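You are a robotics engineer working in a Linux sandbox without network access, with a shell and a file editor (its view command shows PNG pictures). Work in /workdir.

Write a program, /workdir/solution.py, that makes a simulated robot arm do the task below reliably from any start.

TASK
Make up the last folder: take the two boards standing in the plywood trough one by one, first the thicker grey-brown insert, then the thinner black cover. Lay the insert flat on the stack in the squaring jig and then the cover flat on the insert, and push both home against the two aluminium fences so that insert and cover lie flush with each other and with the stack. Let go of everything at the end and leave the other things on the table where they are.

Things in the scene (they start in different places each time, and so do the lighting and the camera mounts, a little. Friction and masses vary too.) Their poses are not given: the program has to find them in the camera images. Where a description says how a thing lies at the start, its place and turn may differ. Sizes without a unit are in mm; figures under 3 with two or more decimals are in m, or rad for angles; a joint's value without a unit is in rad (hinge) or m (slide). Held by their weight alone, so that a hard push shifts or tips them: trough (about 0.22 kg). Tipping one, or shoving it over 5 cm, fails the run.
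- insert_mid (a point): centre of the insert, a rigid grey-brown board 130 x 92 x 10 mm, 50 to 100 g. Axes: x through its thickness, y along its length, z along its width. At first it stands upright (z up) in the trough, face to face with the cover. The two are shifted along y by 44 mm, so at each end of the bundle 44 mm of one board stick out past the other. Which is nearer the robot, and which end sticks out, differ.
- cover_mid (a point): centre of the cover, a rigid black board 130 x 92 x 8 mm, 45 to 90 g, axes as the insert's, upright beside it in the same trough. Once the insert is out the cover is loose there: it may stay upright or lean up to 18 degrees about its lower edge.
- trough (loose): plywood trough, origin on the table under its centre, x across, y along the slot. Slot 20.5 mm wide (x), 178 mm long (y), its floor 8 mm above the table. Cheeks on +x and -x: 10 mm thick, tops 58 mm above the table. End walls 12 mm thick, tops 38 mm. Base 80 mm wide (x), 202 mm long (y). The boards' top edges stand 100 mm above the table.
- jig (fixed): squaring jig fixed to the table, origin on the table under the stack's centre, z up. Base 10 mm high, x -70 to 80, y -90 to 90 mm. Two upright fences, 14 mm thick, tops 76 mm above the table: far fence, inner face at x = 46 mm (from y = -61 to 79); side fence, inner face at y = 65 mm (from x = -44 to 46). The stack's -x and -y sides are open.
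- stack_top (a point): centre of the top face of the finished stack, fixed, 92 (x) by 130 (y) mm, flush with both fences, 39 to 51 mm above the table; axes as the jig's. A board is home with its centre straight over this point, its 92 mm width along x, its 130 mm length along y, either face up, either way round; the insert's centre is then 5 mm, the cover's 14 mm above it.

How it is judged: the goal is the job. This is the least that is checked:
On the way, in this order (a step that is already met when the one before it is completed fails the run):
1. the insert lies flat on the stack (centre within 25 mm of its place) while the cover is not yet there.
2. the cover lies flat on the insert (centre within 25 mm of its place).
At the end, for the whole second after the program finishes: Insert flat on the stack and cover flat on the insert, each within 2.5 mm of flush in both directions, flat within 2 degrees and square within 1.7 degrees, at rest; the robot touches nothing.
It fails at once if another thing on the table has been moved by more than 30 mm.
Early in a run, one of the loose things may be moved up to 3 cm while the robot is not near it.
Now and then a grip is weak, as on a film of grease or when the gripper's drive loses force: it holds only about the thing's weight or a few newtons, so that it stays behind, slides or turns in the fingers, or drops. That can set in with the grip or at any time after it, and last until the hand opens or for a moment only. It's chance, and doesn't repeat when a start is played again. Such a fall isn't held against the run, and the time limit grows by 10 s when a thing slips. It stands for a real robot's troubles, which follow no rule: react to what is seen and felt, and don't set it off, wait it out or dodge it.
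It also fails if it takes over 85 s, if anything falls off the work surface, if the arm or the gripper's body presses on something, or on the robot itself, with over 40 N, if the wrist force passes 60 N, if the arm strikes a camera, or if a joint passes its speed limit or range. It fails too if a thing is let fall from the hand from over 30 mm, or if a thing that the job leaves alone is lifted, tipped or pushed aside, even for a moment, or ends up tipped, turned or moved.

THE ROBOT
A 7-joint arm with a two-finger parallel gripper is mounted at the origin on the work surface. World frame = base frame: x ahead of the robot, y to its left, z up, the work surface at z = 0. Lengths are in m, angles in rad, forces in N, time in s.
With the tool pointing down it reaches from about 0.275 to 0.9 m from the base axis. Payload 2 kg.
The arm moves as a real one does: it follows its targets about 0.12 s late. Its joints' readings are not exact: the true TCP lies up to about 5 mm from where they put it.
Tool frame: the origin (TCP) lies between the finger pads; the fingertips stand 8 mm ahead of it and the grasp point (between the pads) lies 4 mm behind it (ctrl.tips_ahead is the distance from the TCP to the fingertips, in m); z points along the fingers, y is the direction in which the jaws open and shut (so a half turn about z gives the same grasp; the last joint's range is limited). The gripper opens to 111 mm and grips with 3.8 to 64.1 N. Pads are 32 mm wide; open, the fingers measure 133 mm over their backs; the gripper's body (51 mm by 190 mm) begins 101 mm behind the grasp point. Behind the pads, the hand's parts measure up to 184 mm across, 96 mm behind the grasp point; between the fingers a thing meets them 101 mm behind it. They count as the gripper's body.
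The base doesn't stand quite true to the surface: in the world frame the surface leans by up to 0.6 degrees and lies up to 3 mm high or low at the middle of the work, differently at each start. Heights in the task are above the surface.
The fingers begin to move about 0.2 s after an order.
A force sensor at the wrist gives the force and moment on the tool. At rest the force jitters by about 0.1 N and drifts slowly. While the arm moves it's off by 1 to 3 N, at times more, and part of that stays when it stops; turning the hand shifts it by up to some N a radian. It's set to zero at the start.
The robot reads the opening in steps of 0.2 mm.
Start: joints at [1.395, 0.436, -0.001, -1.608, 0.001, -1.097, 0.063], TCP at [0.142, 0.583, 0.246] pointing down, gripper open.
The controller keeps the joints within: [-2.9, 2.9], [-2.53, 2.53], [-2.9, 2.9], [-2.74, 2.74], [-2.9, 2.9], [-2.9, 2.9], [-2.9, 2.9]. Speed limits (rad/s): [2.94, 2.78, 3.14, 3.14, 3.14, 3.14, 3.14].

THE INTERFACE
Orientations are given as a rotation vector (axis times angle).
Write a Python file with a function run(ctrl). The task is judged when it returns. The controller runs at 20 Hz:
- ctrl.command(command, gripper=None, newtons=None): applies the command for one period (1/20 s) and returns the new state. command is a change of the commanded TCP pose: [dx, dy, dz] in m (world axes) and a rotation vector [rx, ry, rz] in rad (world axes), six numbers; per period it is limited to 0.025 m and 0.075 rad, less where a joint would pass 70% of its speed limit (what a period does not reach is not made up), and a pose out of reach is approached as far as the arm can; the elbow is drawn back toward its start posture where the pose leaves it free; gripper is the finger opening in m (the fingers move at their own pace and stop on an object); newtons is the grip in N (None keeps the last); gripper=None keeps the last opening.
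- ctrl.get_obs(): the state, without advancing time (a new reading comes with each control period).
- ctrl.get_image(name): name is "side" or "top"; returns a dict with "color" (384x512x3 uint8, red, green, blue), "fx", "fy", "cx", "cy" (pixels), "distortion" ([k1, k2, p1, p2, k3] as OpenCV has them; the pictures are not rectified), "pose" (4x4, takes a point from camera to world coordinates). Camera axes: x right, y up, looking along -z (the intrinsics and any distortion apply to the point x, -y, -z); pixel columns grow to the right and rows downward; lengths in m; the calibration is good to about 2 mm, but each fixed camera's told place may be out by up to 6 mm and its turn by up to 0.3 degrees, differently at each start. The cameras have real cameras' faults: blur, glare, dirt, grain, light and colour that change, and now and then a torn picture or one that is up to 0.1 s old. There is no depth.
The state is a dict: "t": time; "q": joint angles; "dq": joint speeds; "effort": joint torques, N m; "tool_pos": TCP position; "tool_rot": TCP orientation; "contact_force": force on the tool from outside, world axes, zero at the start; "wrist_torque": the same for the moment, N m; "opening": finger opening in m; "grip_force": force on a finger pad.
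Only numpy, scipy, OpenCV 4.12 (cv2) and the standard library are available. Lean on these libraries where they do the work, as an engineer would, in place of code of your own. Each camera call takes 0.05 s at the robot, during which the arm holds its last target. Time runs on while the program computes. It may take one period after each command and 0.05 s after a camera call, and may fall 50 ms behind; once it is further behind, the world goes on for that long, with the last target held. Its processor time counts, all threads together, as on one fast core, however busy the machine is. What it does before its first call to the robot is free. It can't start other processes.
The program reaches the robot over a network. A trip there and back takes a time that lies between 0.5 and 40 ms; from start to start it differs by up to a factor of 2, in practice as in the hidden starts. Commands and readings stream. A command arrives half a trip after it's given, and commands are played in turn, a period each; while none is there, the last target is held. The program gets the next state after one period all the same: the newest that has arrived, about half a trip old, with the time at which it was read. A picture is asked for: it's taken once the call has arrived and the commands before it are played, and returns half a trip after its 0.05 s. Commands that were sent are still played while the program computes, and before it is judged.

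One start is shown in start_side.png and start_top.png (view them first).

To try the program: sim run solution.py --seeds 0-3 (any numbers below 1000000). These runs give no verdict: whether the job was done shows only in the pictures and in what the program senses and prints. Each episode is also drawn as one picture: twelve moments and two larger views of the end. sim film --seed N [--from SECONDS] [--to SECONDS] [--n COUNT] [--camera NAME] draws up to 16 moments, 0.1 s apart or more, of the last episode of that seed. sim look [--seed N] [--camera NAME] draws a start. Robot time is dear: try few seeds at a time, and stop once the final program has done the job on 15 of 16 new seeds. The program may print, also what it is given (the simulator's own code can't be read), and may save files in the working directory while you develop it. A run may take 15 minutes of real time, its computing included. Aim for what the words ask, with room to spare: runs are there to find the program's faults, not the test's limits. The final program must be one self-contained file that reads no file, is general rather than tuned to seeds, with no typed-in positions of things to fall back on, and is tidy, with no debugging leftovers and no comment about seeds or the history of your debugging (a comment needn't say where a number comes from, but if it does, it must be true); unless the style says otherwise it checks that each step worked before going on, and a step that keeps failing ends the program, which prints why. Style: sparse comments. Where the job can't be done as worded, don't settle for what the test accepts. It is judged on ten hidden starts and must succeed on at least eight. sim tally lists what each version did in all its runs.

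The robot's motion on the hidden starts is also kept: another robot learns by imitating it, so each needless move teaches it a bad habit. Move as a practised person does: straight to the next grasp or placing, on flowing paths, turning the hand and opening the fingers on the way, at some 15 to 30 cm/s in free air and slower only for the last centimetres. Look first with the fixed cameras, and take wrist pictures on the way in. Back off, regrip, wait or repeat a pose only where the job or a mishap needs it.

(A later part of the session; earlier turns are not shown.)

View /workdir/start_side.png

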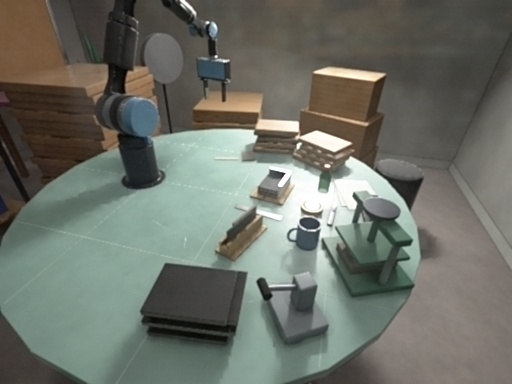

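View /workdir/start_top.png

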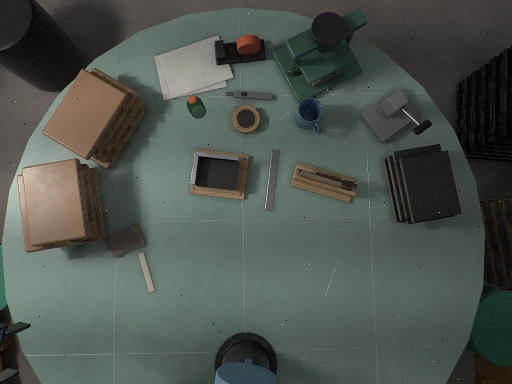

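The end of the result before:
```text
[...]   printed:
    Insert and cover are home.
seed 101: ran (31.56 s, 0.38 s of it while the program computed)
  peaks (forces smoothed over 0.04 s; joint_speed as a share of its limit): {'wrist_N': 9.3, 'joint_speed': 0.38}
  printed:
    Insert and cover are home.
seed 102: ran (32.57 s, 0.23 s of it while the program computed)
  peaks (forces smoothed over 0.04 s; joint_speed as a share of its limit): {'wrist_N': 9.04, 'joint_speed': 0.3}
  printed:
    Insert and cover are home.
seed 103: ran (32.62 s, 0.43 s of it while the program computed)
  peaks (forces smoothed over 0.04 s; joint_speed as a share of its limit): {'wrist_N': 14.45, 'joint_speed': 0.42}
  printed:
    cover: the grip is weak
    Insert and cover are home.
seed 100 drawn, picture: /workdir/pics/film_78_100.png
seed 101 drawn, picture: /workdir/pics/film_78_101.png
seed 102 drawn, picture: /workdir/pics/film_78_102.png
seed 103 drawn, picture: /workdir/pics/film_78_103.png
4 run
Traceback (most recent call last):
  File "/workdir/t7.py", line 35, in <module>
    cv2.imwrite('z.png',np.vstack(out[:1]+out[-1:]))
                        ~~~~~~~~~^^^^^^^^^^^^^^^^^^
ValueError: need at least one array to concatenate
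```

```bash
cd /workdir && cat > ends.py <<'E'
import cv2,sys,glob,numpy as np
rows=[]
for s in sys.argv[1:]:
    f=sorted(glob.glob(f'pics/film_*_{s}.png'))[-1]
    im=cv2.imread(f)[675:]
    a=cv2.resize(im[120:310,140:450],None,fx=2.4,fy=2.4,interpolation=cv2.INTER_CUBIC)
    b=cv2.resize(im[150:340,810:1010],None,fx=2.4,fy=2.4,interpolation=cv2.INTER_CUBIC)
    r=np.hstack([a,b]);cv2.putText(r,s,(5,30),0,1,(0,255,255),2);rows.append(r)
if len(rows)%2: rows.append(rows[0]*0)
cv2.imwrite('z.png',np.vstack([np.hstack(rows[i:i+2]) for i in range(0,len(rows),2)]))
E
python3 ends.py 100 101 102 103; sim tally | tail -8
```

View /workdir/z.png

```text
version 17, dev.py: 1 runs, on seeds 32; peak wrist force 15 N, highest fall 0 mm, largest shift of a thing to be left alone 32 mm
version 18, dev.py: 1 runs, on seeds 33; peak wrist force 22 N, highest fall 25 mm, largest shift of a thing to be left alone 28 mm
version 19, dev.py: 1 runs, on seeds 34; peak wrist force 9 N, highest fall 0 mm, largest shift of a thing to be left alone 32 mm
version 20, dev.py: 1 runs, on seeds 27; peak wrist force 8 N, highest fall 20 mm, largest shift of a thing to be left alone 2 mm
version 21, dev.py: 1 runs, on seeds 35; peak wrist force 24 N, highest fall 34 mm, largest shift of a thing to be left alone 10 mm
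version 22, dev.py: 1 runs, on seeds 36; peak wrist force 9 N, highest fall 2 mm, largest shift of a thing to be left alone 3 mm
version 23, dev.py: 1 runs, on seeds 35; peak wrist force 8 N, highest fall 0 mm, largest shift of a thing to be left alone 3 mm
version 24, solution.py as it stands: 4 runs, on seeds 100-103; peak wrist force 14 N, highest fall 0 mm, largest shift of a thing to be left alone 7 mm
```

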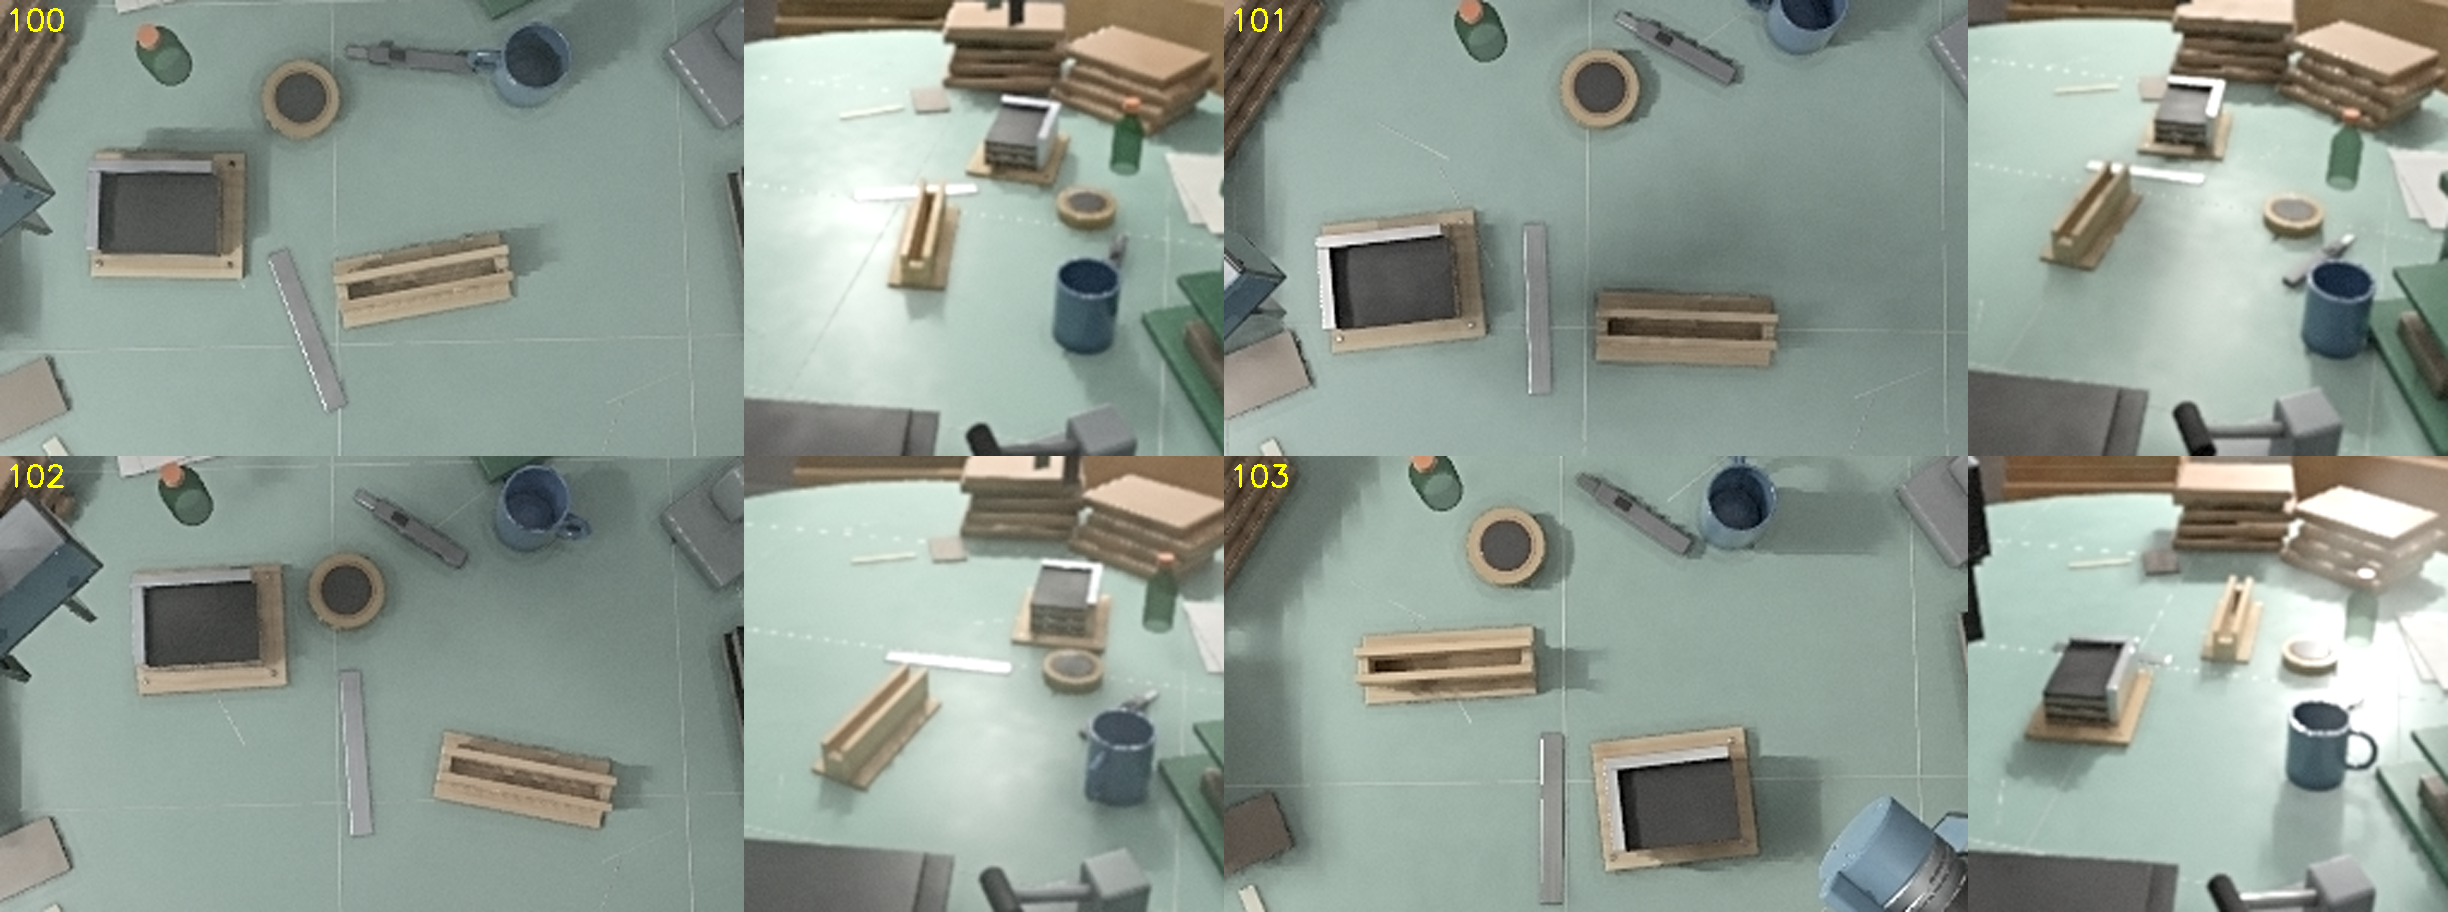

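```bash
cd /workdir && sim run solution.py --seeds 104-107 | grep -v drawn; python3 ends.py 104 105 106 107; sim tally | tail -1
```

View /workdir/z.png

```text
seed 104: ran (32.85 s, 0.32 s of it while the program computed)
  peaks (forces smoothed over 0.04 s; joint_speed as a share of its limit): {'wrist_N': 9.79, 'joint_speed': 0.55}
  printed:
    Insert and cover are home.
seed 105: ran (32.95 s, 0.37 s of it while the program computed)
  peaks (forces smoothed over 0.04 s; joint_speed as a share of its limit): {'wrist_N': 9.31, 'joint_speed': 0.31}
  printed:
    Insert and cover are home.
seed 106: ran (33.05 s, 0.42 s of it while the program computed)
  peaks (forces smoothed over 0.04 s; joint_speed as a share of its limit): {'wrist_N': 9.25, 'joint_speed': 0.46}
  printed:
    Insert and cover are home.
seed 107: ran (33.0 s, 0.41 s of it while the program computed)
  peaks (forces smoothed over 0.04 s; joint_speed as a share of its limit): {'wrist_N': 8.92, 'joint_speed': 0.28}
  printed:
    Insert and cover are home.
4 run
version 24, solution.py as it stands: 8 runs, on seeds 100-107; peak wrist force 14 N, highest fall 0 mm, largest shift of a thing to be left alone 7 mm
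```

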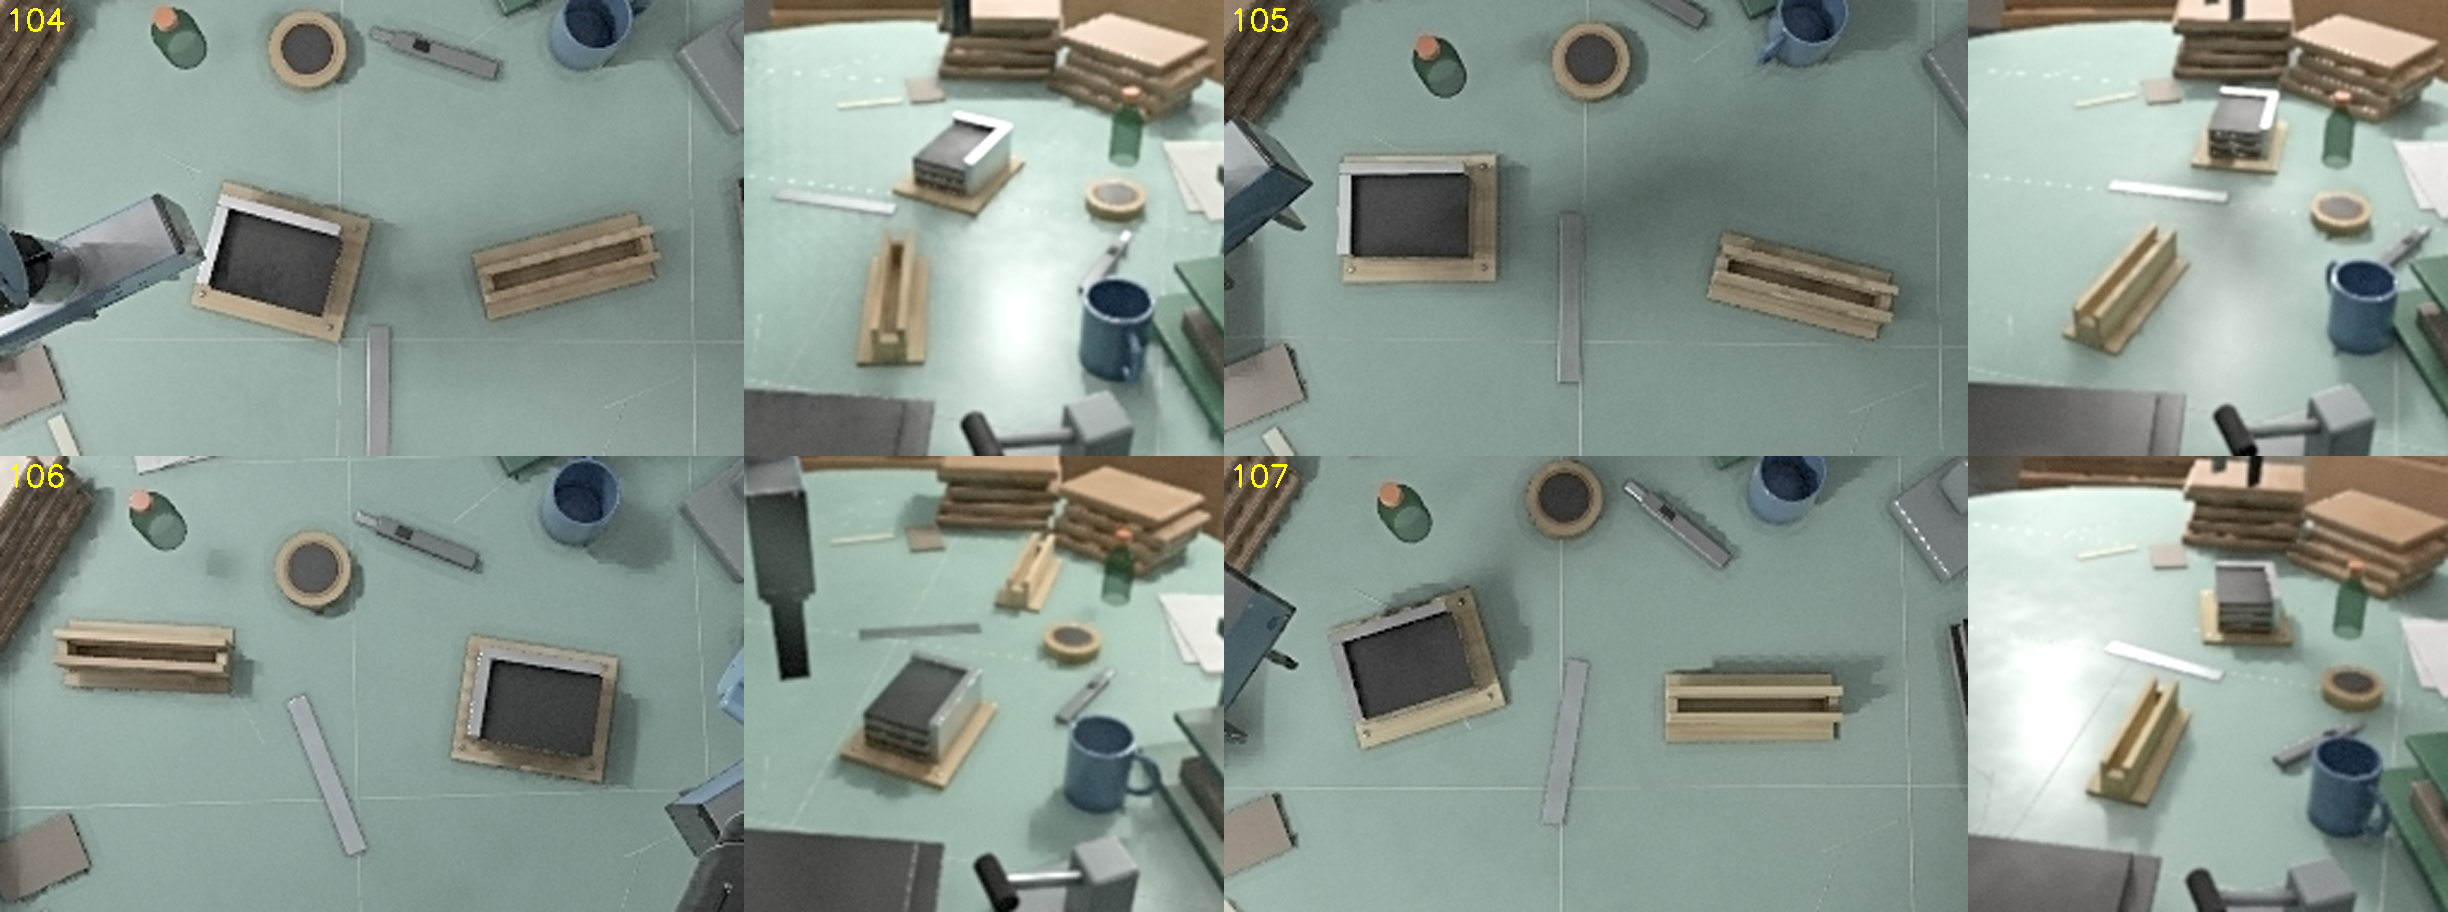

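```bash
cd /workdir && sim run solution.py --seeds 108-111 | grep -v drawn; python3 ends.py 108 109 110 111; sim tally | tail -1
```

View /workdir/z.png

```text
seed 108: ran (30.87 s, 0.44 s of it while the program computed)
  peaks (forces smoothed over 0.04 s; joint_speed as a share of its limit): {'wrist_N': 9.85, 'joint_speed': 0.45}
  printed:
    Insert and cover are home.
seed 109: ran (31.82 s, 0.59 s of it while the program computed)
  peaks (forces smoothed over 0.04 s; joint_speed as a share of its limit): {'wrist_N': 10.79, 'joint_speed': 0.5}
  printed:
    Insert and cover are home.
seed 110: ran (33.25 s, 0.4 s of it while the program computed)
  peaks (forces smoothed over 0.04 s; joint_speed as a share of its limit): {'wrist_N': 10.87, 'joint_speed': 0.36}
  printed:
    Insert and cover are home.
seed 111: ran (32.83 s, 0.44 s of it while the program computed)
  peaks (forces smoothed over 0.04 s; joint_speed as a share of its limit): {'wrist_N': 9.7, 'joint_speed': 0.36}
  printed:
    Insert and cover are home.
4 run
version 24, solution.py as it stands: 12 runs, on seeds 100-111; peak wrist force 14 N, highest fall 0 mm, largest shift of a thing to be left alone 7 mm
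```

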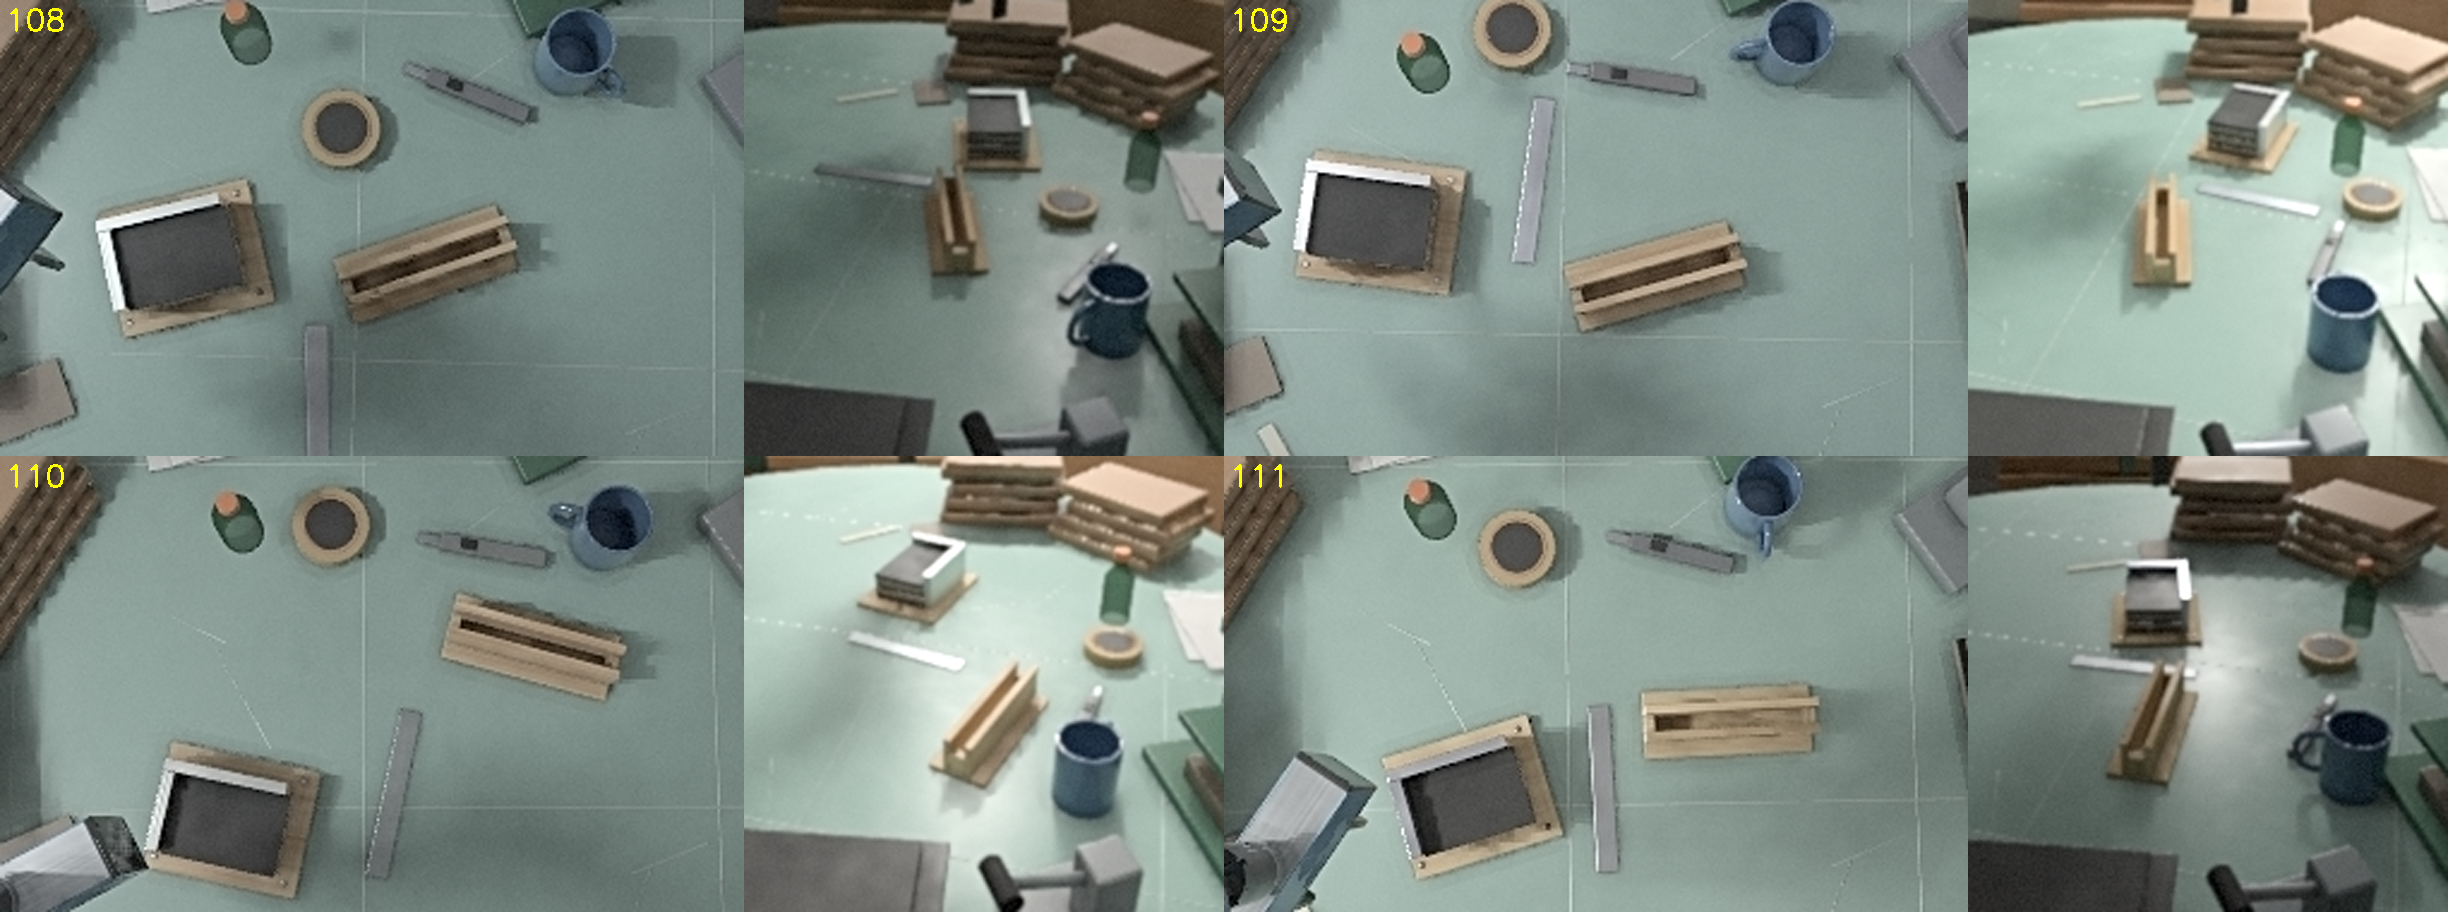

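```bash
cd /workdir && sim run solution.py --seeds 112-115 | grep -v drawn; python3 ends.py 112 113 114 115; sim tally | tail -12; md5sum solution.py
```

View /workdir/z.png

```text
seed 112: ran (32.76 s, 0.44 s of it while the program computed)
  peaks (forces smoothed over 0.04 s; joint_speed as a share of its limit): {'wrist_N': 9.98, 'joint_speed': 0.63}
  printed:
    Insert and cover are home.
seed 113: ran (32.02 s, 0.38 s of it while the program computed)
  peaks (forces smoothed over 0.04 s; joint_speed as a share of its limit): {'wrist_N': 9.69, 'joint_speed': 0.45}
  printed:
    Insert and cover are home.
seed 114: ran (34.8 s, 0.42 s of it while the program computed)
  peaks (forces smoothed over 0.04 s; joint_speed as a share of its limit): {'wrist_N': 11.34, 'joint_speed': 0.48}
  printed:
    cover: the grip is weak
    Insert and cover are home.
seed 115: ran (36.2 s, 0.38 s of it while the program computed)
  peaks (forces smoothed over 0.04 s; joint_speed as a share of its limit): {'wrist_N': 9.49, 'joint_speed': 0.29}
  printed:
    cover: the grip is weak
    Insert and cover are home.
4 run
version 13, dev.py: 2 runs, on seeds 4-5; peak wrist force 9 N, highest fall 0 mm, largest shift of a thing to be left alone 3 mm
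version 14, dev.py: 1 runs, on seeds 7; peak wrist force 13 N, highest fall 0 mm, largest shift of a thing to be left alone 3 mm
version 15, dev.py: 1 runs, on seeds 10; peak wrist force 12 N, highest fall 0 mm, largest shift of a thing to be left alone 0 mm
version 16, dev.py: 2 runs, on seeds 31-32; peak wrist force 16 N, highest fall 4 mm, largest shift of a thing to be left alone 39 mm
version 17, dev.py: 1 runs, on seeds 32; peak wrist force 15 N, highest fall 0 mm, largest shift of a thing to be left alone 32 mm
version 18, dev.py: 1 runs, on seeds 33; peak wrist force 22 N, highest fall 25 mm, largest shift of a thing to be left alone 28 mm
version 19, dev.py: 1 runs, on seeds 34; peak wrist force 9 N, highest fall 0 mm, largest shift of a thing to be left alone 32 mm
version 20, dev.py: 1 runs, on seeds 27; peak wrist force 8 N, highest fall 20 mm, largest shift of a thing to be left alone 2 mm
version 21, dev.py: 1 runs, on seeds 35; peak wrist force 24 N, highest fall 34 mm, largest shift of a thing to be left alone 10 mm
version 22, dev.py: 1 runs, on seeds 36; peak wrist force 9 N, highest fall 2 mm, largest shift of a thing to be left alone 3 mm
version 23, dev.py: 1 runs, on seeds 35; peak wrist force 8 N, highest fall 0 mm, largest shift of a thing to be left alone 3 mm
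version 24, solution.py as it stands: 16 runs, on seeds 100-115; peak wrist force 14 N, highest fall 0 mm, largest shift of a thing to be left alone 7 mm
d210566b413e6be4ab90b573b060e3cd  solution.py
```

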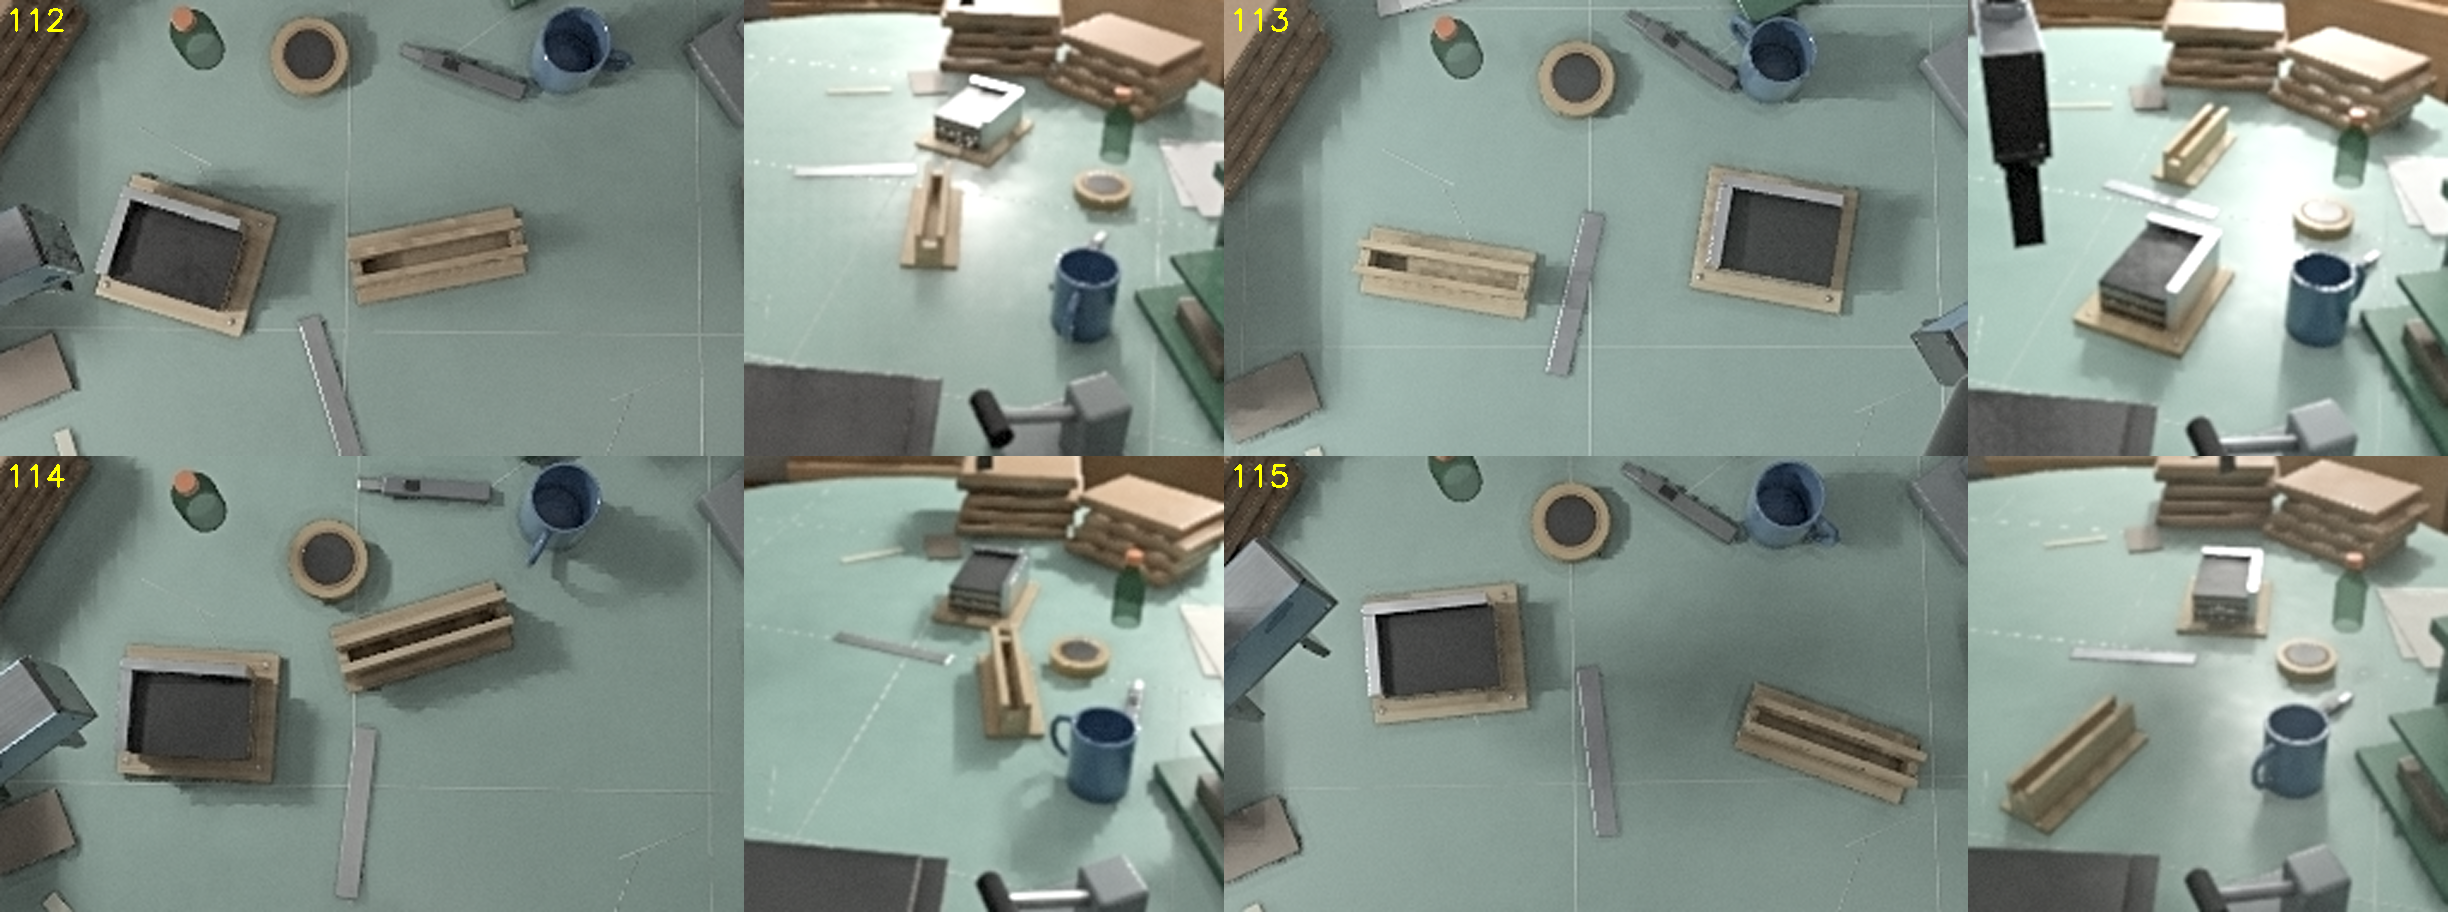

